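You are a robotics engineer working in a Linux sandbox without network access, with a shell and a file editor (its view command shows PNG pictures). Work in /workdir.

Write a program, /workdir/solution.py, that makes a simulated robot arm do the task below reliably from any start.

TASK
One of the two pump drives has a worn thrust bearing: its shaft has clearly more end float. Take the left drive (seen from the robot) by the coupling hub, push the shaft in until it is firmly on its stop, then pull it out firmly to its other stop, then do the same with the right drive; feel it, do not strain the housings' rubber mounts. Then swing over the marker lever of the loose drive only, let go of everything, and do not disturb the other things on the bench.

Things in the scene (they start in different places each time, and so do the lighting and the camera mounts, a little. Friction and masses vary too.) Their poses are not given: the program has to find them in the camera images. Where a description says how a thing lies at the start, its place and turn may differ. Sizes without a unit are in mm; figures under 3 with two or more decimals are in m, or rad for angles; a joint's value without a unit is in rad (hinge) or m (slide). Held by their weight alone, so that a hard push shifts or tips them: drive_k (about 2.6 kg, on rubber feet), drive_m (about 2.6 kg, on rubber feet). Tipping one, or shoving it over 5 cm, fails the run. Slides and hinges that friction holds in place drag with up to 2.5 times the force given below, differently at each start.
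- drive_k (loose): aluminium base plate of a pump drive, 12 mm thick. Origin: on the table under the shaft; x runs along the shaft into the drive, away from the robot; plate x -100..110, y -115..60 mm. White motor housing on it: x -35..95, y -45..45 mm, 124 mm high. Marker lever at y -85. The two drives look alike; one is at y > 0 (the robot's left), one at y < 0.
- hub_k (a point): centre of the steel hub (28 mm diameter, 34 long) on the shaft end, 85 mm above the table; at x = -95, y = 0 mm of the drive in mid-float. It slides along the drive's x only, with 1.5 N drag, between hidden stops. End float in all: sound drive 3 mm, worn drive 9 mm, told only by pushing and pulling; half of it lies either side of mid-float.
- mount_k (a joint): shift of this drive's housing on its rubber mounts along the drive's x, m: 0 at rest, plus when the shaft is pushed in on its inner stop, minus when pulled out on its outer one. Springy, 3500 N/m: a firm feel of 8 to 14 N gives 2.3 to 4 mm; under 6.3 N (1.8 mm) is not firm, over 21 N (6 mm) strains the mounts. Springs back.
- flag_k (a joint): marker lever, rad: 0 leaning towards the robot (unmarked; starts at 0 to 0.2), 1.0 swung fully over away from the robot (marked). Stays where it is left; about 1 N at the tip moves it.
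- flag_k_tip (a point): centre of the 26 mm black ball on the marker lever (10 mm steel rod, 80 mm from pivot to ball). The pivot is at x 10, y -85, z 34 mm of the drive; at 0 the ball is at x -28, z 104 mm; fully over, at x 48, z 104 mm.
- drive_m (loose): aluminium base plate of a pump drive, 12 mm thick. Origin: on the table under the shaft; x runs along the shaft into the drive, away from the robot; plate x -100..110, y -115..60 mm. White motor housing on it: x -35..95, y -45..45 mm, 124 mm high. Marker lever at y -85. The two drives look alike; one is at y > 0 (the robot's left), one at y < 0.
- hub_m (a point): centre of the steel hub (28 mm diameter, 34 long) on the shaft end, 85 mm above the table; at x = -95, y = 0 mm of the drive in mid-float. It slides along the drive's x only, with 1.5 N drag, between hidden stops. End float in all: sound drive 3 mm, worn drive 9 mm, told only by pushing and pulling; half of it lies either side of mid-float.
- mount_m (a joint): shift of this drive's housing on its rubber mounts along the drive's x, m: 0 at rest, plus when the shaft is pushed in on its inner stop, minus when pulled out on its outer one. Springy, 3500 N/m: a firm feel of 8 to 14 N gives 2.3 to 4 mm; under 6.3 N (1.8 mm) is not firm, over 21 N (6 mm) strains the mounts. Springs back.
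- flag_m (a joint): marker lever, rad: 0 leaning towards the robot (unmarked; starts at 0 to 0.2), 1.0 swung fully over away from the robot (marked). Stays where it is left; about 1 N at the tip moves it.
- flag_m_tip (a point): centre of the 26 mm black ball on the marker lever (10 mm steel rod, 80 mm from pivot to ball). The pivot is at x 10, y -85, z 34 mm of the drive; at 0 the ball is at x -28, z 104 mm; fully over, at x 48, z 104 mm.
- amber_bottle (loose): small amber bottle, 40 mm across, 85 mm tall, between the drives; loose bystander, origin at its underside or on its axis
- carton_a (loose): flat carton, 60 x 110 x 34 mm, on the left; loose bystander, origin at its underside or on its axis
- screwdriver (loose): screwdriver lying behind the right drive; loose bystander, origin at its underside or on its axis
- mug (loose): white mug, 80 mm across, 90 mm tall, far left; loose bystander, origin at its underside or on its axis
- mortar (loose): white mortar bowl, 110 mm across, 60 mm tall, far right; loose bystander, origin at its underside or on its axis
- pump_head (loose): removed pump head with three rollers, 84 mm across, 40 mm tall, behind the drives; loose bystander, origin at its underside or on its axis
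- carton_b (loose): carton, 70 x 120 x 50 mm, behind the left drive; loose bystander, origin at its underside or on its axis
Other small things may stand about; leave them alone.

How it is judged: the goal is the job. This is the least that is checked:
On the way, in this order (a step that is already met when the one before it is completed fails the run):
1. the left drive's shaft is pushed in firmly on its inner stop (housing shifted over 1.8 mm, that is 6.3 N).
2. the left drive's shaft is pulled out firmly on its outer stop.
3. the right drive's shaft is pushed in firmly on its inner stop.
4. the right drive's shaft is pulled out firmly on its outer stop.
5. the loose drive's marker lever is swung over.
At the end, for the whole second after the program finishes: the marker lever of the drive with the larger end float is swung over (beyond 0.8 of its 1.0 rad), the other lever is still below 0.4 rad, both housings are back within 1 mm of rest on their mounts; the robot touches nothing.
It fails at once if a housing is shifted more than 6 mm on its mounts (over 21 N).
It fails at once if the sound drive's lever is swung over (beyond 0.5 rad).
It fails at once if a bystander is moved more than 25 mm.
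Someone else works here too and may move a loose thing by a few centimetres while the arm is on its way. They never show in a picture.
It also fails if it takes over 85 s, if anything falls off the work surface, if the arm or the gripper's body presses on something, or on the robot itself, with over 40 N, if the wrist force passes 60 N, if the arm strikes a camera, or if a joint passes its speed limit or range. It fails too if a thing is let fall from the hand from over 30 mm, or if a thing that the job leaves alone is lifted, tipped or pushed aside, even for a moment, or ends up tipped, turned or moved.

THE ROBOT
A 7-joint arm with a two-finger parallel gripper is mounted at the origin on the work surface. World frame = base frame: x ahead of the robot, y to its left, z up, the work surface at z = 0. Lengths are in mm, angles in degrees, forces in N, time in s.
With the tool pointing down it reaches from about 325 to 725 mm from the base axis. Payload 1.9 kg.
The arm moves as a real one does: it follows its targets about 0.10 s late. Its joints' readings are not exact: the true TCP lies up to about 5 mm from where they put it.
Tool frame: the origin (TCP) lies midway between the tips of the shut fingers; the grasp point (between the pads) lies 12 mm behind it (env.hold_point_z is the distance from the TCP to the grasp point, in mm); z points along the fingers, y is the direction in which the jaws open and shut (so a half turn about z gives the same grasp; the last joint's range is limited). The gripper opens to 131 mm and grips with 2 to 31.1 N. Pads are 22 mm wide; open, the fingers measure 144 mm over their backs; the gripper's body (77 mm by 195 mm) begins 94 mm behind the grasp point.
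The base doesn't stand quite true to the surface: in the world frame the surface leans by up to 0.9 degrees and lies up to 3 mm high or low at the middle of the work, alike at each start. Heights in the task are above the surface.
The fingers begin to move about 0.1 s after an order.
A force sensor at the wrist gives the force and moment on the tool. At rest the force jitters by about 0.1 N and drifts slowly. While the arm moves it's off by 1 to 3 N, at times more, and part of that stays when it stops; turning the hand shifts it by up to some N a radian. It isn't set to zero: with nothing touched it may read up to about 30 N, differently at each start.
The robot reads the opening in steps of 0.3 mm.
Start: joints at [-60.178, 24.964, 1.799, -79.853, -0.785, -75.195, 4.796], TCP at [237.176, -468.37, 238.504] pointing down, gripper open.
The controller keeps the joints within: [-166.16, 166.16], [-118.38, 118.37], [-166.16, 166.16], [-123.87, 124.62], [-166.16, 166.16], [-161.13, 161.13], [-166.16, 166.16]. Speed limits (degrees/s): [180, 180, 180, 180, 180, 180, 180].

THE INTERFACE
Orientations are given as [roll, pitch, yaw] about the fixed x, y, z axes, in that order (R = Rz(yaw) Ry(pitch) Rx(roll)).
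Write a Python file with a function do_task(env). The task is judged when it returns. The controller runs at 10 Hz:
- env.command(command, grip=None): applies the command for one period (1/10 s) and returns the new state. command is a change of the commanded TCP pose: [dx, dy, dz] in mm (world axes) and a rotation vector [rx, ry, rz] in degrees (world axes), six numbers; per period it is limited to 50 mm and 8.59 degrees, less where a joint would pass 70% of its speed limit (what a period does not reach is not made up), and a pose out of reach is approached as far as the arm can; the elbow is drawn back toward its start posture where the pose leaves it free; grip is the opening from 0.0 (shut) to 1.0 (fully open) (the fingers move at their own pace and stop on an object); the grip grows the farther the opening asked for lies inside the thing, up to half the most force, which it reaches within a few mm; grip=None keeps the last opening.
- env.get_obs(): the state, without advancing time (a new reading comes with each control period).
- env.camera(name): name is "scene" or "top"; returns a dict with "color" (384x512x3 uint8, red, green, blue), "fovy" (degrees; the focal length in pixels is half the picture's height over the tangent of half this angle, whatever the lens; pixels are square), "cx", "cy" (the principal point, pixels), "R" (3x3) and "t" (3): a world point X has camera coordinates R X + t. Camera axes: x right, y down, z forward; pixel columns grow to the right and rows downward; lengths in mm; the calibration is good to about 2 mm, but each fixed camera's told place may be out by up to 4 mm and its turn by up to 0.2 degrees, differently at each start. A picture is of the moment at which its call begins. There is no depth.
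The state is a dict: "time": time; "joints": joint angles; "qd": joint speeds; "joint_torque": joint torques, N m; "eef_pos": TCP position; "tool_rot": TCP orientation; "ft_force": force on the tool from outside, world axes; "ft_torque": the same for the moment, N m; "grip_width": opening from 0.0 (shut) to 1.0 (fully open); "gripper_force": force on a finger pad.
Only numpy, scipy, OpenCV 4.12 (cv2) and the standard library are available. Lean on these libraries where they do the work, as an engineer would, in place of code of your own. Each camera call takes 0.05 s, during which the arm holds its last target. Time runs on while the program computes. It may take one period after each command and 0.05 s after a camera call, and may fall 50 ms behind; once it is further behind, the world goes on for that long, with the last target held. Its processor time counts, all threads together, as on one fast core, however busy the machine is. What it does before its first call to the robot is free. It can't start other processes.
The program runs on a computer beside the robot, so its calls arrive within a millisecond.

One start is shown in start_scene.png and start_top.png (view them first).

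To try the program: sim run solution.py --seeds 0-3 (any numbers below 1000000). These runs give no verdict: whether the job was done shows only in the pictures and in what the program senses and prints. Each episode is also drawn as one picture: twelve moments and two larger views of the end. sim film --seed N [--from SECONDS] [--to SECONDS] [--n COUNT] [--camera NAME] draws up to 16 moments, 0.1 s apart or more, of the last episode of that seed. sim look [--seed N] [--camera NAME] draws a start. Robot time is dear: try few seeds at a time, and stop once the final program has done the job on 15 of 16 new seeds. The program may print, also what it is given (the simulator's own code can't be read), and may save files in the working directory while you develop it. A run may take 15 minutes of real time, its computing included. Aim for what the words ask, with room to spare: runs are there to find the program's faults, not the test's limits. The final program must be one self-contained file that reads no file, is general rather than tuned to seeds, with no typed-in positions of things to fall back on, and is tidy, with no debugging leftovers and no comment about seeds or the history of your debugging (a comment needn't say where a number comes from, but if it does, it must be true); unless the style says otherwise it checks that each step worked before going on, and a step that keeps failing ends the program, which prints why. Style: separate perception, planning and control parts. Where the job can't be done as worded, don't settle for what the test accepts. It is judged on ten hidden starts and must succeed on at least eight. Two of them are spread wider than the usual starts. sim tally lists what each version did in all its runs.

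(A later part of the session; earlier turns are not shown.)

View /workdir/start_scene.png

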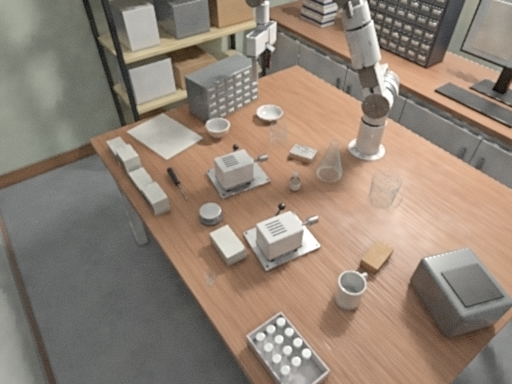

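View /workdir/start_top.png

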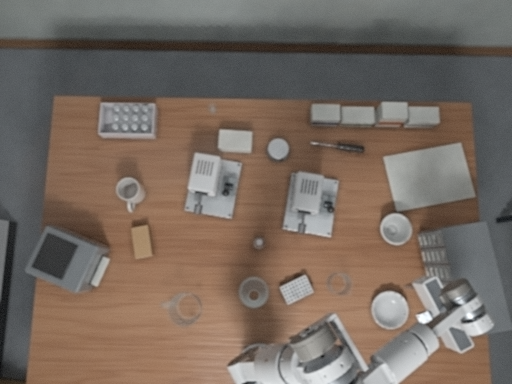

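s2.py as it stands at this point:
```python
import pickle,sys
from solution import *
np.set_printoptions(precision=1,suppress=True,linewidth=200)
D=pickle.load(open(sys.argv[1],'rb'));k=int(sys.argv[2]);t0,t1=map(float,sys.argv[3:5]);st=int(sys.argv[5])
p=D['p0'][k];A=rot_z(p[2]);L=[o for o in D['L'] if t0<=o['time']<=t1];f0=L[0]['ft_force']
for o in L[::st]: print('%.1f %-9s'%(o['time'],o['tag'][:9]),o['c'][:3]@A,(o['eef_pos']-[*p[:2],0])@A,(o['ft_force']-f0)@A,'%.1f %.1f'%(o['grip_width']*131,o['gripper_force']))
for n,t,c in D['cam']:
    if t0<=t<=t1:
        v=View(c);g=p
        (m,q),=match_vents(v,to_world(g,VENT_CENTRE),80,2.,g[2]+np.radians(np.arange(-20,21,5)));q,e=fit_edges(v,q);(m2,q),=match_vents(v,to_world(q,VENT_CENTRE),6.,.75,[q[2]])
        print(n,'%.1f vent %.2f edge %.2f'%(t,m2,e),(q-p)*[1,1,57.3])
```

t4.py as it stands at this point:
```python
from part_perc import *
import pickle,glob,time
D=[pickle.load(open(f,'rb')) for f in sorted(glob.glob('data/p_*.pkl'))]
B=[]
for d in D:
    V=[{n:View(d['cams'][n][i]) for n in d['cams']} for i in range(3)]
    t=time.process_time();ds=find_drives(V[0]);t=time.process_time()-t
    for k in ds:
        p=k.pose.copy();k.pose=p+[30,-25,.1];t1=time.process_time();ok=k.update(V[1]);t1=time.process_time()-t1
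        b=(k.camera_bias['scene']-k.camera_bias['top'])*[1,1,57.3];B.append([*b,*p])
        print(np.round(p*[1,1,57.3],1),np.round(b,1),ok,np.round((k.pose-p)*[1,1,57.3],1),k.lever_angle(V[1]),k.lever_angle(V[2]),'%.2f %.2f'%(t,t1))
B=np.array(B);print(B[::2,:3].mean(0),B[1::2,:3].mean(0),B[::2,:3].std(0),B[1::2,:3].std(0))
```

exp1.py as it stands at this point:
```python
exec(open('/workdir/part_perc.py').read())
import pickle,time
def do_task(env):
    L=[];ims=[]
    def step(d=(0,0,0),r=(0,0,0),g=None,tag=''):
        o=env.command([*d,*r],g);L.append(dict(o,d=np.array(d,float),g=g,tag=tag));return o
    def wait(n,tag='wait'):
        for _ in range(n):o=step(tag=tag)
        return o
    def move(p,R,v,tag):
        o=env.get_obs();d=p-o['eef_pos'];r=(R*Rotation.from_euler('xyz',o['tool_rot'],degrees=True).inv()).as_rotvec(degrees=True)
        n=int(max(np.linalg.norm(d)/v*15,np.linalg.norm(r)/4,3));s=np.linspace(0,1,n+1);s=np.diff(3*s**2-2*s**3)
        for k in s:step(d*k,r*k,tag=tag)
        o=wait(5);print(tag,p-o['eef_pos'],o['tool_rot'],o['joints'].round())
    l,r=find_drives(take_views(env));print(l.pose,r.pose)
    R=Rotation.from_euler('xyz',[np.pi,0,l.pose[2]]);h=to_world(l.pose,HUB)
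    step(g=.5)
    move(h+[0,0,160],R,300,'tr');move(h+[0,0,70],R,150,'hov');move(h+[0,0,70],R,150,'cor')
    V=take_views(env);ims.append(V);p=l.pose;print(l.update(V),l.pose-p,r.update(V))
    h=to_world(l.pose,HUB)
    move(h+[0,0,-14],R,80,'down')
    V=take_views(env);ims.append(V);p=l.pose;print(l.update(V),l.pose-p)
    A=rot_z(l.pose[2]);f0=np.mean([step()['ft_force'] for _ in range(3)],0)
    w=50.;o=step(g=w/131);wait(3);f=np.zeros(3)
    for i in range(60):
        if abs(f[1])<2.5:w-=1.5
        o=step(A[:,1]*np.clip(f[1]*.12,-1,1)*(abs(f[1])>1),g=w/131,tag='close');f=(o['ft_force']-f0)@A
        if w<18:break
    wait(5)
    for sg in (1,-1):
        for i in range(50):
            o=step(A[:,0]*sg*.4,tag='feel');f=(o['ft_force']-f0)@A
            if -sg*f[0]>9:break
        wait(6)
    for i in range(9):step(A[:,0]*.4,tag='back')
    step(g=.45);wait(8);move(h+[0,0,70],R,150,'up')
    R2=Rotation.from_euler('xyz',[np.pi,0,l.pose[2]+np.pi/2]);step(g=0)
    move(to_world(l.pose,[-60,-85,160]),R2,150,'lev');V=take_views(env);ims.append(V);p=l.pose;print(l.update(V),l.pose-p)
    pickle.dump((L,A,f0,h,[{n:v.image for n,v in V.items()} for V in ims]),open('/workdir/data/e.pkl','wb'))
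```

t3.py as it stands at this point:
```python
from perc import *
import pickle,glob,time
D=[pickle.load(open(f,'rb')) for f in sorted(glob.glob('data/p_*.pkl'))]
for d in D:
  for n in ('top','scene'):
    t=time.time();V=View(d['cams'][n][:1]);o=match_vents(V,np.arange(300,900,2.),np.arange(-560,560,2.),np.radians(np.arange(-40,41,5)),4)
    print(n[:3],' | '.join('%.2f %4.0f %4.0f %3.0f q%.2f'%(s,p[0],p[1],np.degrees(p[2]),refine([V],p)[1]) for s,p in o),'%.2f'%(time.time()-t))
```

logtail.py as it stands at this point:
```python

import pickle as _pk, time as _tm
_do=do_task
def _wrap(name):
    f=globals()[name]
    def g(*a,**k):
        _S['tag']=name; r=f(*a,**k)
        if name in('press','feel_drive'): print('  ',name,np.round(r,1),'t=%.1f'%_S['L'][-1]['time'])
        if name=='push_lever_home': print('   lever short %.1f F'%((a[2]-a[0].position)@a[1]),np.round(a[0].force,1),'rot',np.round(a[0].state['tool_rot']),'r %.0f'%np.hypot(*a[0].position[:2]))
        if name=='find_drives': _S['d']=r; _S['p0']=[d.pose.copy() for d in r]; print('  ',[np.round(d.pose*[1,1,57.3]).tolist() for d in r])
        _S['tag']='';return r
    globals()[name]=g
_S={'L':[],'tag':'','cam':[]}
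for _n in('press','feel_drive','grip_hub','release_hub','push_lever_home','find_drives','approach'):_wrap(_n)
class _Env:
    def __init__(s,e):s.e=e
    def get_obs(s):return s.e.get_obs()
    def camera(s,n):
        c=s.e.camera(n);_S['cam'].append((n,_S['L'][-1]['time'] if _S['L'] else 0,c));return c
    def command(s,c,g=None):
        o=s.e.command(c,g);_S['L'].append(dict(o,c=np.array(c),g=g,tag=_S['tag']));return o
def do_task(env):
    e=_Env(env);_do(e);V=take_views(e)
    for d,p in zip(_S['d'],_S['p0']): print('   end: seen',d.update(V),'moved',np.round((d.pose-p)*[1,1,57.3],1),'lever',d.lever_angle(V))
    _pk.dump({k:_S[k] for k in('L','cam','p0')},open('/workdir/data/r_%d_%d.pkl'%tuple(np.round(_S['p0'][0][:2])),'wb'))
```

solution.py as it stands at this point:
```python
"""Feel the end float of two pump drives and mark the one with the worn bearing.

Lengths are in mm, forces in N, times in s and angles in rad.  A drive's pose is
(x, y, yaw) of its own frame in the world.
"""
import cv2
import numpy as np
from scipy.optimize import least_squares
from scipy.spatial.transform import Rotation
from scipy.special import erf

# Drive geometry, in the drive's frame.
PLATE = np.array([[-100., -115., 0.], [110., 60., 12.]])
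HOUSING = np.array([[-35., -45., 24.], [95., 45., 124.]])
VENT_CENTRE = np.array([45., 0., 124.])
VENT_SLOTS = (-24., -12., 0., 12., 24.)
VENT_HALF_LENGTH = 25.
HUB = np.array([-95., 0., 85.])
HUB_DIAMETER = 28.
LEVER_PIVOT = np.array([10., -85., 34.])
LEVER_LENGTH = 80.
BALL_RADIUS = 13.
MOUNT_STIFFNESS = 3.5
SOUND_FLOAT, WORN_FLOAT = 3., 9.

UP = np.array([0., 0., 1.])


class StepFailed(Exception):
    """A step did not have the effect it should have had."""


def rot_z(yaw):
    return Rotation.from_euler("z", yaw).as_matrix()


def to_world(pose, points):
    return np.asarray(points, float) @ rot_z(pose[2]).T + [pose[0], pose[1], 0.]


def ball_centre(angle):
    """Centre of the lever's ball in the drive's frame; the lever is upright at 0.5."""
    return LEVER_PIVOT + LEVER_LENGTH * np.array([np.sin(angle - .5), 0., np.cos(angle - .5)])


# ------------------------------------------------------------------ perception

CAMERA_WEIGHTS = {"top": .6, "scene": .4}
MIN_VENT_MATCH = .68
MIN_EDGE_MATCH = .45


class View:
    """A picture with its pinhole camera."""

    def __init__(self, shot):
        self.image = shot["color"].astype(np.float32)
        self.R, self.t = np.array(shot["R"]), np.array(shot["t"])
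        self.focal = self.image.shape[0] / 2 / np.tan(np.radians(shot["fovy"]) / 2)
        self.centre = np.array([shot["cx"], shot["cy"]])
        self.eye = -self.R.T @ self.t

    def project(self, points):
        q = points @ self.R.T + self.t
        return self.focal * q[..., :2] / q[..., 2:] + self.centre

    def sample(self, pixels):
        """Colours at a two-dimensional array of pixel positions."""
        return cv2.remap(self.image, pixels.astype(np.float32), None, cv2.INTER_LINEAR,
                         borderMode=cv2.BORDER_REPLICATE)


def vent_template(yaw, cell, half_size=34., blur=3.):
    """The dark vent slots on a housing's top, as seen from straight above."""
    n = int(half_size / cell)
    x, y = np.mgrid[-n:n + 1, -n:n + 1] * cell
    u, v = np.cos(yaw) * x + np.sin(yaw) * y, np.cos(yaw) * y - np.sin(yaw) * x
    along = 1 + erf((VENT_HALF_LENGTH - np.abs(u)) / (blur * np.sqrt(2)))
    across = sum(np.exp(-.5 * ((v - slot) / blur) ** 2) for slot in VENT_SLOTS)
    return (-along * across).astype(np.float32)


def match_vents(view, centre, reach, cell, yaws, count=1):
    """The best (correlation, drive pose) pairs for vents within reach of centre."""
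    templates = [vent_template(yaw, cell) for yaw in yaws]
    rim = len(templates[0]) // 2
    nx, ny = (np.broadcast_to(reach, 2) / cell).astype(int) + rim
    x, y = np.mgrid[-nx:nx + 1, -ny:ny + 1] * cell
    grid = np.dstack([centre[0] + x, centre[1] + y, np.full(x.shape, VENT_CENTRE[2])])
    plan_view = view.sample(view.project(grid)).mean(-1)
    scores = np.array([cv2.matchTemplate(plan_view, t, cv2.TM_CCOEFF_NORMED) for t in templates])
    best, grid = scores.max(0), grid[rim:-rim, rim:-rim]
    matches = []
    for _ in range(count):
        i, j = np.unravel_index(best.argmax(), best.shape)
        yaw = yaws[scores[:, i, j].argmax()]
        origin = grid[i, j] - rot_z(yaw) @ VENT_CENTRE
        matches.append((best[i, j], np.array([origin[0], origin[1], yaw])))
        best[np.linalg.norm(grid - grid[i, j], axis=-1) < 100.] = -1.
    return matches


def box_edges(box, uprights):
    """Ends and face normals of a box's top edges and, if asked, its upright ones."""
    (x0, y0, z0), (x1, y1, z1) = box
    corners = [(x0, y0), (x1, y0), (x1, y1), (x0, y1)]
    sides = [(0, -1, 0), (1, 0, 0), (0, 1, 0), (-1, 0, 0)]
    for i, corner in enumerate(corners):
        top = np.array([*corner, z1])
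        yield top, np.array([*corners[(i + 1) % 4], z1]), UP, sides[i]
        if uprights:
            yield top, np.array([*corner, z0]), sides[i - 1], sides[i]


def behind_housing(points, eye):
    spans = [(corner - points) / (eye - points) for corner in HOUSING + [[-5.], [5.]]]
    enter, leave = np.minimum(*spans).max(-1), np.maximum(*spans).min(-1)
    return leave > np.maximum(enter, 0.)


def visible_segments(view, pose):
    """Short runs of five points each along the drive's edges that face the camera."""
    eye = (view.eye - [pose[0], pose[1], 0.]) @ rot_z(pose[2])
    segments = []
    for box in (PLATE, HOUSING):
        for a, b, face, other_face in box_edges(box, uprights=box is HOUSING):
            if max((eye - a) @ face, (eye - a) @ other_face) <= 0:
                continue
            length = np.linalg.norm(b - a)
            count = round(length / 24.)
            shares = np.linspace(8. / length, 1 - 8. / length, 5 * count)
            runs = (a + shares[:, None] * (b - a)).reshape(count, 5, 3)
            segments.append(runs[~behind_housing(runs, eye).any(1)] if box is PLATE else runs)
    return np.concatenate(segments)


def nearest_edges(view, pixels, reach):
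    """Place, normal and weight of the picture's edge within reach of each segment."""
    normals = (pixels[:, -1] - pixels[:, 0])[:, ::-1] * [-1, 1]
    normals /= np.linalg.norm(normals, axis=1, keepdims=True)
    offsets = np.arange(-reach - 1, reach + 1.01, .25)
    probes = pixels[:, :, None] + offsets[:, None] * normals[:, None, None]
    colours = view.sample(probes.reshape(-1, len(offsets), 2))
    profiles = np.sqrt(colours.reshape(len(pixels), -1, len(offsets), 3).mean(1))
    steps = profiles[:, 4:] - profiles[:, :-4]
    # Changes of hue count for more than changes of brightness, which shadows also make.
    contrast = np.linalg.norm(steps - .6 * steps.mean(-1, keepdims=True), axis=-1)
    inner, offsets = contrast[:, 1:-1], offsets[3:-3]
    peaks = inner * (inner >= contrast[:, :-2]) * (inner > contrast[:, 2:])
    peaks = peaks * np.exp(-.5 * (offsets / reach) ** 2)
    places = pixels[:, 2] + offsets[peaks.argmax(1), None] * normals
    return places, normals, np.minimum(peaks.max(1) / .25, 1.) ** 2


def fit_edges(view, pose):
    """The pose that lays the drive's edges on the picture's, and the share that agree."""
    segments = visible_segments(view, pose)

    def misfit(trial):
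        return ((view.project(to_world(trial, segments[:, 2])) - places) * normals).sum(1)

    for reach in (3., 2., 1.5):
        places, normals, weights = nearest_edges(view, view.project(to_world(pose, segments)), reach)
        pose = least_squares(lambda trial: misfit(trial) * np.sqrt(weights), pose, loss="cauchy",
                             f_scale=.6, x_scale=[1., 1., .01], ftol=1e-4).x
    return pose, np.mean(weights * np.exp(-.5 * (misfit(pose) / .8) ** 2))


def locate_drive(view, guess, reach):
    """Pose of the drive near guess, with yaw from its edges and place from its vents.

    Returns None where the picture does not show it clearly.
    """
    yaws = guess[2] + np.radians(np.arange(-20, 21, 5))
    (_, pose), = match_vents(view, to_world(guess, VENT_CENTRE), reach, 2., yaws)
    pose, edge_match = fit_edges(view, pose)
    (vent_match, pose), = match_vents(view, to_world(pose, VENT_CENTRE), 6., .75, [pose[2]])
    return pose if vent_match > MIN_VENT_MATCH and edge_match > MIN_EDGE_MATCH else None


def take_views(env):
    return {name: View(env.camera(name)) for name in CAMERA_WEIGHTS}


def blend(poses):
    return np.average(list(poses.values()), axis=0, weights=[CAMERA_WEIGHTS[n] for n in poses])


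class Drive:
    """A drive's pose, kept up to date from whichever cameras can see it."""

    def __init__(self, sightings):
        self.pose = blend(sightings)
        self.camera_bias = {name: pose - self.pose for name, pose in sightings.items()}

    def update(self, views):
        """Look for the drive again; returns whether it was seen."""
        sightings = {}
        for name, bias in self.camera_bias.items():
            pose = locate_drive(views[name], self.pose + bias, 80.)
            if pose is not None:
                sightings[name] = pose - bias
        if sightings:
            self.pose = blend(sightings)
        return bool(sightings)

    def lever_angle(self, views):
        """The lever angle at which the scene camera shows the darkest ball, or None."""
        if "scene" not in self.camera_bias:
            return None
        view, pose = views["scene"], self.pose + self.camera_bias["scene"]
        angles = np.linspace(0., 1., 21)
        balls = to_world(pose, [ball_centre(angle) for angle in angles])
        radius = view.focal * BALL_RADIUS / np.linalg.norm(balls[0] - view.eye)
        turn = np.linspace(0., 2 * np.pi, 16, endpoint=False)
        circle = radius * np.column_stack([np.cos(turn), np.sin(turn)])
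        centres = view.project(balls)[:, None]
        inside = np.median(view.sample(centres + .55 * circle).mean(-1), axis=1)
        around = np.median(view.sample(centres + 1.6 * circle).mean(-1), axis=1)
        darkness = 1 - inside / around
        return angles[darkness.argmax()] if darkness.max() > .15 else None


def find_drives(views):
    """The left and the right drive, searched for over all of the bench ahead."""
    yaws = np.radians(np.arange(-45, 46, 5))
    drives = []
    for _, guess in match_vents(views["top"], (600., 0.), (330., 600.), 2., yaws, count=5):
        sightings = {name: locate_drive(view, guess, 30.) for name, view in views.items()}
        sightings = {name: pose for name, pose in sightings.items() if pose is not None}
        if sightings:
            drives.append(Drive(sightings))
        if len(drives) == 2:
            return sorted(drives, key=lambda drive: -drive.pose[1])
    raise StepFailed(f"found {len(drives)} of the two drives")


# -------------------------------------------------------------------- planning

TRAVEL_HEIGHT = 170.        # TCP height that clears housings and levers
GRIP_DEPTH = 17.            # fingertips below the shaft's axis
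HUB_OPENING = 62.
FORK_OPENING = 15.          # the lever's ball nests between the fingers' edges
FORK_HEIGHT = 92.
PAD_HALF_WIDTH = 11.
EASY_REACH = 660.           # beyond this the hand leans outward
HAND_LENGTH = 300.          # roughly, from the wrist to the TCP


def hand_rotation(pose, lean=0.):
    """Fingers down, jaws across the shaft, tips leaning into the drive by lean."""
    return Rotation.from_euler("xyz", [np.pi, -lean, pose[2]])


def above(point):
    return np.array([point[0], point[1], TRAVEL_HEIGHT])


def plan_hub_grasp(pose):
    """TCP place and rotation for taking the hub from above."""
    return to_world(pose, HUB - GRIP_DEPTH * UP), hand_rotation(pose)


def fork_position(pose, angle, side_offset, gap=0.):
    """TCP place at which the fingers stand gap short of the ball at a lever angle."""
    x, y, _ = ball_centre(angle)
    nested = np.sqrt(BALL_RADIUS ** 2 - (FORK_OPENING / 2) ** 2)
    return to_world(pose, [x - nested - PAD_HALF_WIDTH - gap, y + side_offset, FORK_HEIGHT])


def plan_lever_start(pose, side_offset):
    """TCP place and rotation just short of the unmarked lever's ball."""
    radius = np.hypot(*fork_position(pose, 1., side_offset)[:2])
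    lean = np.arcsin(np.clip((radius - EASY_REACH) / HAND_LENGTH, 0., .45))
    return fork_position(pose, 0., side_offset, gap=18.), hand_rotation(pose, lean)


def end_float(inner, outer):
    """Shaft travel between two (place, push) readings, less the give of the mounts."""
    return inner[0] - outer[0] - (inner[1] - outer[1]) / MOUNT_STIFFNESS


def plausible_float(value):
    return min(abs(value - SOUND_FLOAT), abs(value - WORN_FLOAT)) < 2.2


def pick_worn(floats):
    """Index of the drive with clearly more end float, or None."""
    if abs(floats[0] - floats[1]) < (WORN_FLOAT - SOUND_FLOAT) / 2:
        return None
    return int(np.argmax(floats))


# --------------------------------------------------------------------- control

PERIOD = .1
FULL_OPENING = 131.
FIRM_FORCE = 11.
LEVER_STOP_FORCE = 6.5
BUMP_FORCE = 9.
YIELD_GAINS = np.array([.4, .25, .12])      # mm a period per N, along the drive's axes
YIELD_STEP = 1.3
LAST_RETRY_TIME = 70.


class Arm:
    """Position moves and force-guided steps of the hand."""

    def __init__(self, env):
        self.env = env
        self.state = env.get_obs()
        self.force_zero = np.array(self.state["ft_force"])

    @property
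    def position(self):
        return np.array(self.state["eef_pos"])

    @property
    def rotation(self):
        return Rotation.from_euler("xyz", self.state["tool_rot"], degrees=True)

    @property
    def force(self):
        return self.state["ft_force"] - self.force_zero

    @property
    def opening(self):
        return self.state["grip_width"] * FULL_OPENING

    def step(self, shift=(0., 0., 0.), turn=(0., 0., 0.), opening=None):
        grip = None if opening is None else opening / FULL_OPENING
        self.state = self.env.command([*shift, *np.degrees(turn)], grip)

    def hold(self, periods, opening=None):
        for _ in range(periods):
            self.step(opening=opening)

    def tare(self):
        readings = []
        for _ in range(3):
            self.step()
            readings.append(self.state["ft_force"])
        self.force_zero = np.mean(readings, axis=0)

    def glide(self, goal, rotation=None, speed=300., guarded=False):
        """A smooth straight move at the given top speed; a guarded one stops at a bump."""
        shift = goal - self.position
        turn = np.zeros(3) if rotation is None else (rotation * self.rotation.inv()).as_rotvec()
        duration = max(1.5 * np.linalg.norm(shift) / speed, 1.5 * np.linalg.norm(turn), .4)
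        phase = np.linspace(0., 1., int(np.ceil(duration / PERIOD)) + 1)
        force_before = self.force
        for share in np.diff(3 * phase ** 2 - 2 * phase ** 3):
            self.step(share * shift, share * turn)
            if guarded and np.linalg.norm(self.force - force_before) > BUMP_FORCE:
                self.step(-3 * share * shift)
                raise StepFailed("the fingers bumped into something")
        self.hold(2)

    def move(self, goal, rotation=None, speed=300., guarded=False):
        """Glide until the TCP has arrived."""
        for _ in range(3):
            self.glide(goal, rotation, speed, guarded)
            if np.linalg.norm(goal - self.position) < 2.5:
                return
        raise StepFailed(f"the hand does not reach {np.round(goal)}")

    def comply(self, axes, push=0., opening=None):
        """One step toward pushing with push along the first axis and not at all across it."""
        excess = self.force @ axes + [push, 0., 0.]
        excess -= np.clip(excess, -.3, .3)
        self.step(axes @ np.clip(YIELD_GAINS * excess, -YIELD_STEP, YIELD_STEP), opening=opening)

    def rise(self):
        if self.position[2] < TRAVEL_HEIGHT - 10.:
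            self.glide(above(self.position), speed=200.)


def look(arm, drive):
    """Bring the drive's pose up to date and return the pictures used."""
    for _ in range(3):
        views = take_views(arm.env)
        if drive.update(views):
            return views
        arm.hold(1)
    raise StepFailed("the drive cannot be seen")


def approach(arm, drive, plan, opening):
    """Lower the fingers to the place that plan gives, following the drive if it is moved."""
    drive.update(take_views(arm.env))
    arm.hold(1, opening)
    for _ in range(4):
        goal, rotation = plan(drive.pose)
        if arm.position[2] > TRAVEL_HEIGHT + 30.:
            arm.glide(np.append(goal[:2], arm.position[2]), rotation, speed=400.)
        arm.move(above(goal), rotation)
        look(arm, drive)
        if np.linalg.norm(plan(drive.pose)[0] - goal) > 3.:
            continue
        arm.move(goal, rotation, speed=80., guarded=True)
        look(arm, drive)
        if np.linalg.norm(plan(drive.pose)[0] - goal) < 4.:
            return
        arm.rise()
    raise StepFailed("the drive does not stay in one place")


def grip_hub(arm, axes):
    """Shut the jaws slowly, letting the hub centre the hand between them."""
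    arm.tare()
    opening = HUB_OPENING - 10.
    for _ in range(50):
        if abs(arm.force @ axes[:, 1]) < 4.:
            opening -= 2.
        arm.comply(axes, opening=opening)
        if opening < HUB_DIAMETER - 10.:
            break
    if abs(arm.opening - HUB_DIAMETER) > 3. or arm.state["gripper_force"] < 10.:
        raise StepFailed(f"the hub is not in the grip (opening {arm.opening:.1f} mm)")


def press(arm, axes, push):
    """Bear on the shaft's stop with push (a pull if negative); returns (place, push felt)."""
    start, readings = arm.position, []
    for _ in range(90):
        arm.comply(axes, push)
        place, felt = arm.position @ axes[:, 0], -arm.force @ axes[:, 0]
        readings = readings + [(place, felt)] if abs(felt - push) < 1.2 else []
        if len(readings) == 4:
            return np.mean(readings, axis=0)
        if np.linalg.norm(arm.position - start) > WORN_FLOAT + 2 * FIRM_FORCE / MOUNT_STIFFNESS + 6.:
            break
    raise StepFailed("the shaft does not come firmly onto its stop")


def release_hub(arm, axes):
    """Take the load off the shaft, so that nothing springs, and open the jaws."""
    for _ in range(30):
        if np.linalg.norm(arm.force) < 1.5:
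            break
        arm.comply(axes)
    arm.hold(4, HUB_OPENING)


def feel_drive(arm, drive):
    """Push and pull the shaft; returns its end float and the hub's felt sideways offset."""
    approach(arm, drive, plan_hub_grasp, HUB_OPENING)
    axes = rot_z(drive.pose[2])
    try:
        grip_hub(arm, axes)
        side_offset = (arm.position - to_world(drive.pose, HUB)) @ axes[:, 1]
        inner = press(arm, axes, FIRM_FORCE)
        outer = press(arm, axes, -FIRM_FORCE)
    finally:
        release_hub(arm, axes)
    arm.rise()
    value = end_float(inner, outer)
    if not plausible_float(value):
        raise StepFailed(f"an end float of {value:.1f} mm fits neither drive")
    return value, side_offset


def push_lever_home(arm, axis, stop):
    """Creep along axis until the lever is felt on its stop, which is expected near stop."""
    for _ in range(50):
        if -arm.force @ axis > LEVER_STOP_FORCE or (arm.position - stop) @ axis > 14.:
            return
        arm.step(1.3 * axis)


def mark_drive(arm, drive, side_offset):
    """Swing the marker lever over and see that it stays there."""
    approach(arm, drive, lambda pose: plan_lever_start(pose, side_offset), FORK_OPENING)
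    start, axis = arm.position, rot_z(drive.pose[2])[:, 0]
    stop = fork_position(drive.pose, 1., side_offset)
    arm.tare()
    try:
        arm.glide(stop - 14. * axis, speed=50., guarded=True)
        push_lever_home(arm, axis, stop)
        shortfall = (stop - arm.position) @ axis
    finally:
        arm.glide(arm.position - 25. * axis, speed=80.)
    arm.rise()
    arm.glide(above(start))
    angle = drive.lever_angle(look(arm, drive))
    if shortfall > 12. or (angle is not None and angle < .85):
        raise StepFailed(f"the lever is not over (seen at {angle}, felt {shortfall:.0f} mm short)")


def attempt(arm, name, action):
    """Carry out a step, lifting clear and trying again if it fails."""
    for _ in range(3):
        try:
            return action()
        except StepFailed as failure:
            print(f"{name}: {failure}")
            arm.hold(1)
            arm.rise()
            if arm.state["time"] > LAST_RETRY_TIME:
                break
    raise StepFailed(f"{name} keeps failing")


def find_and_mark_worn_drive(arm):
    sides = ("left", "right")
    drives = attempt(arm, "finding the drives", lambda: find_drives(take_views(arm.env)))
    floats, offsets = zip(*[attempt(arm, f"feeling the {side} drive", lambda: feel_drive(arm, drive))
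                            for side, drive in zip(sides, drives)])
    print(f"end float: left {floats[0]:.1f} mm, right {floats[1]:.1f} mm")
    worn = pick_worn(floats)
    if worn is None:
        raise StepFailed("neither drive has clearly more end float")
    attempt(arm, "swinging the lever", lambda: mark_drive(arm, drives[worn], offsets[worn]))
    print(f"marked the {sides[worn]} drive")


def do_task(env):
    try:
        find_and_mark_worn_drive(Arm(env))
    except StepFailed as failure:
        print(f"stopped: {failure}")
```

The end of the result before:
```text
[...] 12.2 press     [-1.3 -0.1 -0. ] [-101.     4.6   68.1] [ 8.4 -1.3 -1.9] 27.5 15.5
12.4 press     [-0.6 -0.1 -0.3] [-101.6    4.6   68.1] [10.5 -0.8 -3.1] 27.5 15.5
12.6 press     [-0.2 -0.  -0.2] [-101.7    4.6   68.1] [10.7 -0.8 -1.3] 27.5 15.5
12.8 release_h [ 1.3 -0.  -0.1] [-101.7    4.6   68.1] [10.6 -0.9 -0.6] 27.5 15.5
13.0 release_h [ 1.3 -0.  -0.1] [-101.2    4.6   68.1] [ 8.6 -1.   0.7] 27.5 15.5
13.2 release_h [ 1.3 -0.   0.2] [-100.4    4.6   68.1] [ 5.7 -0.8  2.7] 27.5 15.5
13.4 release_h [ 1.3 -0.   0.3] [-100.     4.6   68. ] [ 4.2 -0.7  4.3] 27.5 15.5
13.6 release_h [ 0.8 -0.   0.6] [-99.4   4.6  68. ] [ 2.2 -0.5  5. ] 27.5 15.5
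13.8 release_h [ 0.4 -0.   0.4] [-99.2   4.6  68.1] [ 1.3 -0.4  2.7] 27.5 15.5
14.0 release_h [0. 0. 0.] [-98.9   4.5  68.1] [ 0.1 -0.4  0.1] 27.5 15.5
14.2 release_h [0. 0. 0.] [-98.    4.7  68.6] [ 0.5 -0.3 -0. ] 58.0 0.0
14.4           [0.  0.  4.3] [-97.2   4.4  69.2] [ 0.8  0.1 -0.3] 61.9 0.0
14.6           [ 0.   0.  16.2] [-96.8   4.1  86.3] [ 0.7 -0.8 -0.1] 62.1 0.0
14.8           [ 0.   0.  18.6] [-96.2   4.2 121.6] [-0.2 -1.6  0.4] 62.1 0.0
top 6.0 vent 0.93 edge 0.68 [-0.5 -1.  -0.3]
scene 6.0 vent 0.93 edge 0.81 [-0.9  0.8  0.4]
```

```bash
cd /workdir; python3 s2.py data/r_574_130.pkl 1 19.7 30 2 | grep -v vent
python3 - <<'E'
import re
s=open('part_perc.py').read()
s=s.replace("""    plan_view = view.sample(view.project(grid)).mean(-1)
""","""    plan_view = view.sample(view.project(grid)).mean(-1) + 1.
    # Dividing by the brightness between the slots takes out shadows that cross them.
    bridge = cv2.getStructuringElement(cv2.MORPH_ELLIPSE, (2 * round(8. / cell) + 1,) * 2)
    plan_view /= cv2.morphologyEx(plan_view, cv2.MORPH_CLOSE, bridge)
""")
open('part_perc.py','w').write(s)
E
cat part_perc.py part_ctl.py > solution.py;  python3 s2.py data/r_641_99.pkl 1 27 47 500; python3 s2.py data/r_574_130.pkl 0 0 48 2000
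cat > t3.py <<'E'
from solution import *
import pickle,glob,time
D=[pickle.load(open(f,'rb')) for f in sorted(glob.glob('data/p_*.pkl'))]
for d in D:
  for n in ('top','scene'):
    t=time.time();V=View(d['cams'][n][0]);o=match_vents(V,(600,0),(330,600),2.,np.radians(np.arange(-45,46,5)),4)
    print(n[:3],' | '.join('%.2f %4.0f %4.0f %3.0f q%.2f'%(s,p[0],p[1],np.degrees(p[2]),fit_edges(V,p)[1]) for s,p in o),'%.2f'%(time.time()-t))
E
python3 t3.py
```

```text
19.7 approach  [0. 0. 0.] [-107.8   21.7   67.6] [0. 0. 0.] 62.1 0.0
20.0 grip_hub  [0. 0. 0.] [-107.9   21.8   67.5] [-0.   0.1 -0.1] 62.1 0.0
20.2 grip_hub  [0. 0. 0.] [-108.    21.8   67.5] [-0.   0.2 -0. ] 62.1 0.0
20.4 grip_hub  [0. 0. 0.] [-108.    21.7   67.4] [-0.1  0.1 -0. ] 48.6 0.0
20.6 grip_hub  [0. 0. 0.] [-108.    21.7   67.3] [-0.   0.1 -0.2] 44.3 0.0
20.8 grip_hub  [0. 0. 0.] [-108.1   21.7   67.3] [-0.1  0.1 -0.2] 40.2 0.0
21.0 grip_hub  [0. 0. 0.] [-108.    21.7   67.5] [ 0.1  0.2 -0. ] 36.4 0.0
21.2 grip_hub  [0.  0.3 0. ] [-107.9   23.5   67.4] [0.  3.8 1.4] 32.3 1.8
21.4 grip_hub  [0.  1.2 0.2] [-108.    25.4   67.4] [0.2 5.7 1.3] 28.3 2.8
21.6 grip_hub  [0.  0.8 0. ] [-108.1   25.6   67.5] [ 0.1  2.3 -2.1] 28.0 1.1
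21.8 grip_hub  [ 0.1  0.2 -0.4] [-108.1   25.7   67.5] [ 0.3  0.5 -3.3] 27.5 15.5
22.0 grip_hub  [ 0.   0.  -0.3] [-108.    25.7   67.5] [ 0.1  0.3 -2.5] 27.5 15.5
22.2 press     [ 1.3 -0.  -0.2] [-107.9   25.7   67.5] [-0.6  0.1  1.1] 27.5 15.5
22.4 press     [1.3 0.1 0.5] [-105.2   25.8   67.4] [-1.7 -0.4  4.2] 27.5 15.5
22.6 press     [ 1.3 -0.2  0.5] [-104.5   25.8   67.4] [-3.8 -1.5  3.7] 27.5 15.5
22.8 press     [ 1.3 -0.4  0.3] [-103.8   25.8   67.5] [-6.2 -2.   2. ] 27.5 15.5
23.0 press     [ 1.3 -0.4  0.2] [-103.3   25.9   67.5] [-7.9 -1.1  2.6] 27.5 15.5
23.2 press     [ 0.8 -0.1  0.3] [-102.8   25.9   67.5] [-9.4 -0.2  2.5] 27.5 15.5
23.4 press     [ 0.4 -0.1  0.2] [-102.7   25.9   67.5] [-10.   -0.6   0.8] 27.5 15.5
23.6 press     [ 0.2 -0.1  0. ] [-102.5   25.9   67.5] [-10.5  -0.4   0.7] 27.5 15.5
23.8 press     [-1.3 -0.   0.1] [-102.5   25.9   67.5] [-10.5  -0.    0.5] 27.5 15.5
24.0 press     [-1.3  0.   0.1] [-103.    25.9   67.5] [-8.6 -0.2 -0.4] 27.5 15.5
24.2 press     [-1.3 -0.1 -0.2] [-103.5   25.9   67.5] [-6.8 -0.9 -2.3] 27.5 15.5
24.4 press     [-1.3 -0.1 -0.3] [-104.    25.8   67.5] [-5.3 -0.7 -2. ] 27.5 15.6
24.6 press     [-1.3 -0.  -0.2] [-104.4   25.8   67.6] [-3.4 -0.  -5. ] 27.5 15.6
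24.8 press     [-1.3  0.  -0.8] [-105.    25.8   67.6] [-1.2  1.3 -7.8] 27.5 15.6
25.0 press     [-1.3  0.5 -0.7] [-105.5   25.7   67.5] [ 0.9  3.5 -3.6] 27.5 15.6
25.2 press     [-1.3  1.  -0.1] [-108.    25.7   67.4] [1.8 4.6 1.4] 27.5 15.6
25.4 press     [-1.3  0.7  0.3] [-109.6   25.7   67.4] [4.7 1.8 0.6] 27.5 15.6
25.6 press     [-1.3  0.  -0.2] [-110.5   25.7   67.5] [ 7.8 -0.5 -3.1] 27.5 15.6
25.8 press     [-0.9 -0.  -0.3] [-111.    25.7   67.5] [ 9.1 -0.3 -2.1] 27.5 15.6
26.0 press     [-0.4 -0.  -0.1] [-111.2   25.6   67.4] [ 9.7 -0.1 -1.1] 27.5 15.6
26.2 press     [-0.2  0.  -0.1] [-111.4   25.6   67.4] [10.2  0.3 -0.7] 27.5 15.6
26.4 press     [-0.1  0.  -0.1] [-111.4   25.6   67.4] [10.4  0.2 -0.6] 27.5 15.6
26.6 release_h [ 1.3 -0.  -0. ] [-111.3   25.6   67.4] [ 9.7  0.7 -0.9] 27.5 15.6
26.8 release_h [1.3 0.1 0. ] [-110.7   25.6   67.4] [7.6 1.2 1.7] 27.5 15.5
27.0 release_h [1.3 0.1 0.2] [-110.2   25.7   67.4] [5.8 0.6 2.1] 27.5 15.5
27.2 release_h [1.3 0.  0.2] [-109.8   25.7   67.4] [ 4.3 -0.3  2.8] 27.5 15.5
27.4 release_h [ 1.3 -0.3  0.5] [-109.3   25.7   67.4] [ 2.4 -1.8  5.2] 27.5 15.5
27.6 release_h [ 0.6 -0.5  0.4] [-109.    25.8   67.4] [ 1.2 -3.   2.5] 27.5 15.5
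27.8 release_h [ 0.1 -0.9  0.2] [-108.5   25.8   67.4] [-0.3 -3.5  1.2] 27.5 15.5
28.0 release_h [-0.1 -0.7  0.1] [-108.2   25.8   67.5] [-1.4 -1.9  0.5] 27.5 15.5
28.2 release_h [-0.5 -0.2  0. ] [-108.1   25.8   67.5] [-1.5 -0.2  0.7] 27.5 15.5
28.4 release_h [-0.5  0.1  0.1] [-107.8   25.8   67.5] [-1.3  1.  -0.8] 27.5 15.5
28.6 release_h [-0.2  0.1 -0.3] [-108.1   25.8   67.5] [-0.4  1.2 -4. ] 27.5 15.5
28.8 release_h [ 0.   0.4 -0.3] [-108.2   25.7   67.5] [-0.1  2.8 -2.2] 27.5 15.5
29.0 release_h [ 0.   0.7 -0.1] [-108.2   25.7   67.5] [-0.1  2.9  0.1] 27.5 15.5
29.2 release_h [0.  0.5 0. ] [-108.3   25.7   67.5] [ 0.1  1.3 -0.2] 27.5 15.5
29.4 release_h [0. 0. 0.] [-108.7   25.7   67.4] [0.2 0.2 0. ] 40.7 0.0
29.6 release_h [0. 0. 0.] [-108.7   26.2   67.3] [ 0.3  0.3 -0.2] 61.6 0.0
29.8           [ 0.   0.  11.6] [-110.2   27.8   72.1] [ 0.3  0.1 -1.4] 62.1 0.0
27.0           [0.  0.  4.4] [-99.4   2.1  68.2] [0. 0. 0.] 61.9 0.0
top 27.9 vent 0.91 edge 0.58 [0.8 1.6 0.7]
scene 27.9 vent 0.68 edge 0.70 [-1.7 -4.9  1.1]
top 28.8 vent 0.72 edge 0.60 [1.6 1.8 0.2]
scene 28.8 vent 0.69 edge 0.73 [-2.7 -3.4 -0. ]
top 29.5 vent 0.65 edge 0.59 [ 1.4  2.6 -0.4]
scene 29.5 vent 0.67 edge 0.70 [-2.9 -3.8  0.8]
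top 31.3 vent 0.79 edge 0.73 [4.2 0.9 0.9]
scene 31.3 vent 0.65 edge 0.72 [-0.9 -4.6  0.6]
top 32.8 vent 0.66 edge 0.60 [1.3 1.6 0.8]
scene 32.8 vent 0.65 edge 0.73 [-2.3 -4.4  0.7]
top 33.5 vent 0.72 edge 0.60 [ 0.8  2.6 -0.2]
scene 33.5 vent 0.69 edge 0.72 [-1.9 -4.   0.5]
top 35.3 vent 0.77 edge 0.72 [4.7 0.5 1.1]
scene 35.3 vent 0.62 edge 0.72 [-1.5 -4.3  0.8]
top 36.3 vent 0.56 edge 0.55 [ 4.5 24.5  1. ]
scene 36.3 vent 0.66 edge 0.72 [-2.3 -4.7  0.8]
top 37.1 vent 0.67 edge 0.61 [1.4 2.2 0.2]
scene 37.1 vent 0.66 edge 0.72 [-3.  -3.7  0.2]
top 38.9 vent 0.76 edge 0.67 [3.8 0.9 0.7]
scene 38.9 vent 0.62 edge 0.72 [-1.2 -4.8  0.5]
top 45.6 vent 0.69 edge 0.63 [1.3 1.8 0.4]
scene 45.6 vent 0.69 edge 0.77 [-2.5 -3.9  0. ]
top 45.6 vent 0.68 edge 0.61 [1.4 1.9 0.4]
scene 45.6 vent 0.67 edge 0.73 [-2.1 -3.9  0.3]
0.4 approach  [0. 0. 0.] [-234.5 -643.   231.6] [0. 0. 0.] 131.1 0.0
top 0.0 vent 0.92 edge 0.82 [ 0.1 -0.9 -0.1]
scene 0.0 vent 0.91 edge 0.82 [-0.2  1.3  0.2]
top 0.0 vent 0.93 edge 0.82 [ 0.2 -1.2  0. ]
scene 0.0 vent 0.92 edge 0.81 [-0.   1.2  0.1]
top 3.7 vent 0.92 edge 0.73 [ 0.  -1.  -0.1]
scene 3.7 vent 0.91 edge 0.85 [-0.   0.8  0.4]
top 6.0 vent 0.92 edge 0.67 [ 0.3 -1.1 -0.4]
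scene 6.0 vent 0.90 edge 0.81 [-0.1  0.8  0.4]
top 15.3 vent 0.90 edge 0.75 [ 0.5 -1.3 -0.2]
scene 15.3 vent 0.90 edge 0.82 [-0.3  1.   0.5]
top 17.4 vent 0.92 edge 0.81 [ 0.5 -1.5 -0.1]
scene 17.4 vent 0.91 edge 0.82 [-0.3  0.7  0.4]
top 19.7 vent 0.92 edge 0.80 [ 0.4 -1.5 -0.4]
scene 19.7 vent 0.91 edge 0.82 [0.2 0.9 0. ]
top 30.6 vent 0.92 edge 0.84 [ 0.6 -1.6 -0.1]
scene 30.6 vent 0.92 edge 0.82 [-0.2  0.7  0.2]
top 32.3 vent 0.93 edge 0.55 [-0.  -0.4 -0.9]
scene 32.3 vent 0.92 edge 0.84 [-0.6  0.9  0.3]
top 34.1 vent 0.92 edge 0.62 [ 0.6 -0.8 -0.7]
scene 34.1 vent 0.90 edge 0.84 [-0.2  1.   0.5]
top 37.3 vent 0.92 edge 0.64 [-0.2 -1.   0. ]
scene 37.3 vent 0.91 edge 0.83 [-0.1  1.   0.3]
top 38.1 vent 0.92 edge 0.56 [ 0.8 -1.5 -0.2]
scene 38.1 vent 0.92 edge 0.83 [-0.1  0.8  0.2]
top 39.9 vent 0.91 edge 0.60 [-0.1 -0.6 -0.8]
scene 39.9 vent 0.90 edge 0.84 [0.1 0.8 0.5]
top 46.3 vent 0.92 edge 0.59 [ 0.7 -1.5 -0.1]
scene 46.3 vent 0.92 edge 0.86 [-0.5  0.8  0.3]
top 46.3 vent 0.93 edge 0.54 [ 0.7 -1.6 -0.1]
scene 46.3 vent 0.91 edge 0.86 [-0.5  0.8  0.2]
top 0.91  447 -250   0 q0.76 | 0.87  577  170   5 q0.85 | 0.43  828 -214 -10 q0.27 | 0.40  704 -268 -45 q0.16 0.53
sce 0.92  583  162   5 q0.85 | 0.60  459 -252   0 q0.86 | 0.44  593 -317  25 q0.24 | 0.41  871  430   0 q0.33 0.47
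top 0.90  499  294 -15 q0.83 | 0.89  517  -46   5 q0.81 | 0.44  832 -593  20 q0.17 | 0.43  827 -346   0 q0.25 0.39
sce 0.92  483  290 -15 q0.72 | 0.83  507  -48   5 q0.82 | 0.40  516 -215  20 q0.16 | 0.40  307  -91  25 q0.22 0.40
top 0.89  459  346 -15 q0.77 | 0.84  605 -214  -5 q0.79 | 0.49  824 -562 -10 q0.16 | 0.47  829 -234   5 q0.29 0.40
sce 0.92  456  334 -10 q0.84 | 0.66  609 -218  -5 q0.85 | 0.44  294 -155  40 q0.19 | 0.40  312 -608  45 q0.49 0.42
top 0.91  534  282 -10 q0.85 | 0.89  469 -262 -15 q0.81 | 0.46  835 -210   0 q0.23 | 0.42  603  382 -15 q0.18 0.38
sce 0.91  526  286 -10 q0.79 | 0.55  471 -248 -15 q0.87 | 0.39  344 -536  45 q0.52 | 0.38  239 -494 -35 q0.45 0.41
top 0.89  642  100 -10 q0.87 | 0.87  568 -100 -10 q0.78 | 0.47  821 -312  -5 q0.20 | 0.46  828 -204 -10 q0.26 0.37
sce 0.88  638   94 -10 q0.83 | 0.65  566 -106 -10 q0.72 | 0.42  272   22  45 q0.42 | 0.41  425  518   5 q0.33 0.37
top 0.92  574  130 -10 q0.82 | 0.87  503 -186   5 q0.84 | 0.45  833 -210  -5 q0.28 | 0.45  827 -354   5 q0.24 0.42
sce 0.91  574  132 -10 q0.81 | 0.65  505 -176   0 q0.89 | 0.41  795  206   0 q0.27 | 0.39  557  540 -15 q0.22 0.41
top 0.89  493  260  -5 q0.76 | 0.88  575 -180  -5 q0.81 | 0.45  831 -210  -5 q0.26 | 0.45  827 -564  -5 q0.18 0.39
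sce 0.86  495  260  -5 q0.70 | 0.66  583 -176  -5 q0.82 | 0.45  331 -308  35 q0.28 | 0.43  583 -486  15 q0.32 0.40
top 0.92  538  362  10 q0.81 | 0.89  546  -52 -10 q0.85 | 0.47  833 -216   0 q0.28 | 0.43  827 -320   0 q0.22 0.40
sce 0.93  526  362  10 q0.70 | 0.78  538  -48 -10 q0.84 | 0.45  314 -297  40 q0.18 | 0.42  312  122 -10 q0.17 0.42
top 0.91  546  268  10 q0.81 | 0.84  569 -238  -5 q0.79 | 0.44  825 -320  -5 q0.31 | 0.43  790 -482 -45 q0.15 0.42
sce 0.94  548  268  10 q0.74 | 0.60  573 -232  -5 q0.78 | 0.41  782  250 -10 q0.28 | 0.40  832  506  45 q0.28 0.40
top 0.89  610  134  10 q0.86 | 0.89  638  -98  10 q0.85 | 0.49  832 -564 -10 q0.17 | 0.47  838 -216  10 q0.18 0.41
sce 0.92  602  136  10 q0.87 | 0.82  634  -92  10 q0.86 | 0.47  322  -65  40 q0.34 | 0.42  336  138 -45 q0.09 0.34
top 0.92  574 -228  10 q0.75 | 0.88  494  118 -10 q0.83 | 0.48  842 -452 -10 q0.23 | 0.45  826 -558 -10 q0.22 0.35
sce 0.84  496  120 -10 q0.83 | 0.67  578 -220  10 q0.92 | 0.46  592 -484  45 q0.19 | 0.38  311  -50  30 q0.26 0.37
top 0.92  644 -148 -10 q0.88 | 0.88  545  164 -15 q0.79 | 0.43  833 -245  25 q0.36 | 0.43  839 -458  -5 q0.19 0.30
sce 0.88  547  162 -15 q0.86 | 0.73  650 -146 -10 q0.87 | 0.42  460 -396  45 q0.23 | 0.40  835  394   0 q0.20 0.34
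top 0.92  594 -180 -10 q0.82 | 0.88  634  204 -10 q0.84 | 0.45  829 -202  -5 q0.22 | 0.43  823 -570   0 q0.19 0.32
sce 0.93  634  200 -10 q0.88 | 0.67  596 -180 -10 q0.85 | 0.44  408 -319  40 q0.29 | 0.38  335 -494 -30 q0.48 0.38
top 0.91  557  194 -15 q0.77 | 0.87  569 -214  -5 q0.79 | 0.48  718  124 -10 q0.21 | 0.46  843 -232   5 q0.20 0.41
sce 0.92  547  190 -15 q0.83 | 0.58  563 -214  -5 q0.83 | 0.45  758  181 -20 q0.31 | 0.42  319  -85  25 q0.24 0.41
top 0.91  659  182   5 q0.82 | 0.90  606 -120  10 q0.77 | 0.45  831 -196  -5 q0.29 | 0.44  830 -561 -20 q0.18 0.40
sce 0.94  661  182   5 q0.90 | 0.77  614 -114  10 q0.88 | 0.39  322  -66  45 q0.27 | 0.39  239 -502 -35 q0.40 0.41
top 0.91  604  242  10 q0.86 | 0.90  615  -86 -15 q0.88 | 0.47  826 -578  10 q0.14 | 0.46  839 -454   5 q0.19 0.39
sce 0.92  604  240  10 q0.86 | 0.77  615  -82 -15 q0.84 | 0.45  778  258  10 q0.29 | 0.43  314  -60  45 q0.24 0.41
```

```bash
cd /workdir; python3 - <<'E'
def sub(f,pairs):
    s=open(f).read()
    for a,b in pairs:
        assert s.count(a)==1,a
        s=s.replace(a,b)
    open(f,'w').write(s)
sub('part_perc.py',[
("""MIN_VENT_MATCH = .68
MIN_EDGE_MATCH = .45
""","""MIN_MATCH = 1.2             # vent correlation plus share of matching edges, at most 2
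"""),
('''    """Pose of the drive near guess, with yaw from its edges and place from its vents.

    Returns None where the picture does not show it clearly.
    """
''','''    """(match, pose) of the drive near guess: yaw from its edges, place from its vents."""
'''),
("    return pose if vent_match > MIN_VENT_MATCH and edge_match > MIN_EDGE_MATCH else None\n","    return vent_match + edge_match, pose\n"),
("""        sightings = {}
        for name, bias in self.camera_bias.items():
            pose = locate_drive(views[name], self.pose + bias, 80.)
            if pose is not None:
                sightings[name] = pose - bias
        if sightings:
            self.pose = blend(sightings)
        return bool(sightings)
""","""        matches, sightings = {}, {}
        for name, bias in self.camera_bias.items():
            match, pose = locate_drive(views[name], self.pose + bias, 80.)
            if match > MIN_MATCH:
                matches[name], sightings[name] = match, pose - bias
        if not sightings:
            return False
        clearest = sightings[max(matches, key=matches.get)]
        self.pose = blend({name: pose for name, pose in sightings.items()
                           if np.linalg.norm(pose[:2] - clearest[:2]) < 6.})
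        return True
"""),
("""        sightings = {name: locate_drive(view, guess, 30.) for name, view in views.items()}
        sightings = {name: pose for name, pose in sightings.items() if pose is not None}
""","""        found = {name: locate_drive(view, guess, 30.) for name, view in views.items()}
        sightings = {name: pose for name, (match, pose) in found.items() if match > MIN_MATCH}
"""),
])
s=open('part_ctl.py').read()
a=s.index('def fork_position');b=s.index('def end_float')
s=s[:a]+'''def fork_position(pose, ball_x, side_offset):
    """TCP place at which the fingers touch a ball that is at ball_x on or beyond its arc."""
    swing = ball_centre(1.)[0] - LEVER_PIVOT[0]
    height = np.sqrt(LEVER_LENGTH ** 2 - min(abs(ball_x - LEVER_PIVOT[0]), swing) ** 2)
    nested = np.sqrt(BALL_RADIUS ** 2 - (FORK_OPENING / 2) ** 2)
    return to_world(pose, [ball_x - nested - PAD_HALF_WIDTH, LEVER_PIVOT[1] + side_offset,
                           LEVER_PIVOT[2] + height - FORK_DEPTH])


def plan_lever_path(pose, side_offset):
    """TCP places, one a period, from short of the ball to past its stop, slow at the end."""
    first, last = ball_centre(0.)[0], ball_centre(1.)[0]
    ball_xs = [*np.arange(first - LEVER_MARGIN, last - 10., 2.2),
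               *np.arange(last - 9., last + LEVER_MARGIN, 1.1)]
    return np.array([fork_position(pose, x, side_offset) for x in ball_xs])


def plan_lever_start(pose, side_offset):
    """TCP place and rotation at the start of the lever path."""
    path = plan_lever_path(pose, side_offset)
    lean = np.arcsin(np.clip((np.hypot(*path[-1, :2]) - EASY_REACH) / HAND_LENGTH, 0., .45))
    return path[0], hand_rotation(pose, lean)


'''+s[b:]
a=s.index('def push_lever_home');b=s.index('def attempt')
s=s[:a]+'''def push_lever_home(arm, axis, path):
    """Follow the path until the lever is felt on its stop."""
    arm.tare()
    for shift in np.diff(path, axis=0):
        arm.step(shift)
        near_stop = (path[-1] - arm.position) @ axis < LEVER_MARGIN + 12.
        if near_stop and -arm.force @ axis > LEVER_STOP_FORCE:
            return
        if np.linalg.norm(arm.force) > LEVER_JAM_FORCE:
            raise StepFailed("the lever jams")
    raise StepFailed("the lever's stop was not felt")


def mark_drive(arm, drive, side_offset):
    """Swing the marker lever over and see that it stays there."""
    approach(arm, drive, lambda pose: plan_lever_start(pose, side_offset), FORK_OPENING)
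    axis, path = rot_z(drive.pose[2])[:, 0], plan_lever_path(drive.pose, side_offset)
    try:
        push_lever_home(arm, axis, path)
    finally:
        arm.glide(arm.position - 25. * axis, speed=80.)
    arm.rise()
    arm.glide(above(path[0]))
    angle = drive.lever_angle(look(arm, drive))
    if angle is not None and angle < .85:
        raise StepFailed(f"the lever is seen at {angle:.2f} rad")


'''+s[b:]
open('part_ctl.py','w').write(s)
sub('part_ctl.py',[
("FORK_HEIGHT = 92.\n","FORK_DEPTH = 14.            # fingertips below the ball's centre\nLEVER_MARGIN = 17.          # added to each end of the lever's path\n"),
("BUMP_FORCE = 9.\n","LEVER_JAM_FORCE = 14.\nBUMP_FORCE = 9.\n"),
("YIELD_STEP = 1.3","YIELD_STEP = 1."),
("- goal) < 4.:","- goal) < 6.:"),
("if np.linalg.norm(arm.force) < 1.5:","if abs(arm.force @ axes[:, 0]) < 1.5 and np.linalg.norm(arm.force) < 3.:"),
])
sub('logtail.py',[("((a[2]-a[0].position)@a[1])","((a[2][-1]-a[0].position)@a[1]-17)")])
E
cat part_perc.py part_ctl.py > solution.py; cat solution.py logtail.py > dev.py; python3 t4.py | awk '{print}' | tail -12; sim run dev.py --seeds 11-14
```

```text
[ 573.6 -225.     9.8] [3.7 8.  0. ] True [1.2 0.4 0.1] 0.1 0.1 0.35 0.08
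[546.4 161.  -13.6] [ 1.3 -1.5  0.6] True [ 0.4 -0.3  0.1] 0.1 0.1 0.48 0.07
[ 647.  -146.9  -10.6] [7.4 1.2 0. ] True [-0.2  0.4 -0.2] 0.1 0.1 0.48 0.06
[635.3 202.  -11. ] [-0.7 -3.4 -0. ] True [-0.7  0.5  0. ] 0.05 0.0 0.44 0.08
[ 594.9 -180.6   -9.4] [ 3.1  0.6 -0.2] True [-0.2  0.1 -0.1] 0.1 0.15000000000000002 0.44 0.08
[553.1 191.3 -14.3] [-10.8  -4.    0.6] True [ 0.3  0.  -0.1] 0.0 0.0 0.48 0.08
[ 566.7 -212.2   -6.8] [-7.2  2.3 -0.1] True [ 0.5 -0.3  0.2] 0.15000000000000002 0.2 0.48 0.08
[659.1 180.7   6.4] [ 2.4  0.1 -0.1] True [0.2 0.1 0. ] 0.15000000000000002 0.15000000000000002 0.50 0.08
[ 609.  -117.3   10.2] [5.6 4.8 0. ] True [-0.2 -0.1  0. ] 0.05 0.0 0.50 0.10
[604.  243.3   7.8] [-1.  -1.5 -0.4] True [ 0.2  0.1 -0. ] 0.2 0.2 0.52 0.08
[613.9 -85.5 -13.4] [ 2.5  3.7 -0. ] True [ 0.7 -0.3  0. ] 0.05 0.05 0.52 0.08
[-3.06187773 -1.64929332  0.27921268] [1.64530953 2.73321502 0.21743691] [5.58184143 3.68271511 0.54903984] [6.04140662 5.01426334 0.59611115]
seed 11: ran (42.76 s, 0.16 s of it while the program computed)
  peaks (forces smoothed over 0.04 s; joint_speed as a share of its limit): {'wrist_N': 10.59, 'joint_speed': 0.3}
  printed:
       [[546.0, 161.0, -13.0], [646.0, -146.0, -11.0]]
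       press [402.7  10.3] t=10.3
       press [394.  -10.2] t=13.0
       feel_drive [2.8 4.8] t=15.7
       press [575.5  10.2] t=24.5
       press [560.9 -10.2] t=27.9
       feel_drive [8.9 4.9] t=30.7
    end float: left 2.8 mm, right 8.9 mm
       lever short -4.7 F [-6.8  1.3  2.8] rot [-180.  -10.  -11.] r 701
    marked the right drive
       end: seen True moved [-0.1  0.2 -0.1] lever 0.1
       end: seen True moved [ 1.  -0.2  0.2] lever 1.0
seed 12: ran (43.73 s, 0.13 s of it while the program computed)
  peaks (forces smoothed over 0.04 s; joint_speed as a share of its limit): {'wrist_N': 10.66, 'joint_speed': 0.28}
  printed:
       [[635.0, 202.0, -11.0], [595.0, -181.0, -9.0]]
       press [499.6  10.3] t=10.6
       press [484.9 -10.2] t=13.9
       feel_drive [8.8 2.3] t=16.7
       press [524.8  10.1] t=25.1
       press [516.1 -10.3] t=28.0
       feel_drive [ 2.9 -0.8] t=30.8
    end float: left 8.8 mm, right 2.9 mm
       lever short -1.5 F [-7.6  0.7  5.2] rot [180.  -2. -11.] r 656
    marked the left drive
       end: seen True moved [ 1.6 -0.3  0.1] lever 1.0
       end: seen True moved [-0.4  0.   0.1] lever 0.15000000000000002
seed 13: ran (44.32 s, 0.12 s of it while the program computed)
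  peaks (forces smoothed over 0.04 s; joint_speed as a share of its limit): {'wrist_N': 12.9, 'joint_speed': 0.25}; upsets: ['drive_k was moved 32 mm at 17.9 s']
  printed:
       [[553.0, 191.0, -14.0], [566.0, -212.0, -7.0]]
       press [403.1  10.4] t=10.4
       press [388.4 -10.2] t=13.7
       feel_drive [ 8.8 -1.4] t=16.4
       press [484.2  10.1] t=25.6
       press [475.5 -10.2] t=28.6
       feel_drive [ 2.9 -2.4] t=31.5
    end float: left 8.8 mm, right 2.9 mm
       lever short 2.2 F [-7.   1.8  8.9] rot [180.   0. -14.] r 564
    marked the left drive
       end: seen True moved [ 0.6 -0.3  0.1] lever 1.0
       end: seen True moved [-16.5 -26.9  -0.3] lever 0.15000000000000002
seed 14: ran (43.24 s, 0.14 s of it while the program computed)
  peaks (forces smoothed over 0.04 s; joint_speed as a share of its limit): {'wrist_N': 10.48, 'joint_speed': 0.3}
  printed:
       [[660.0, 181.0, 6.0], [609.0, -117.0, 10.0]]
       press [587.9  10.3] t=10.1
       press [573.3 -10.3] t=13.3
       feel_drive [8.7 1.2] t=16.1
       press [488.7  10.2] t=24.3
       press [480.  -10.3] t=27.4
       feel_drive [ 2.9 -1.9] t=30.4
    end float: left 8.7 mm, right 2.9 mm
       lever short -3.2 F [-6.9 -1.7  3.6] rot [180. -11.   7.] r 706
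    marked the left drive
       end: seen True moved [0.2 0.  0.2] lever 1.0
       end: seen True moved [0.5 0.1 0.1] lever 0.0
seed 11 drawn, picture: /workdir/pics/film_23_11.png
seed 12 drawn, picture: /workdir/pics/film_23_12.png
seed 13 drawn, picture: /workdir/pics/film_23_13.png
seed 14 drawn, picture: /workdir/pics/film_23_14.png
4 run
```

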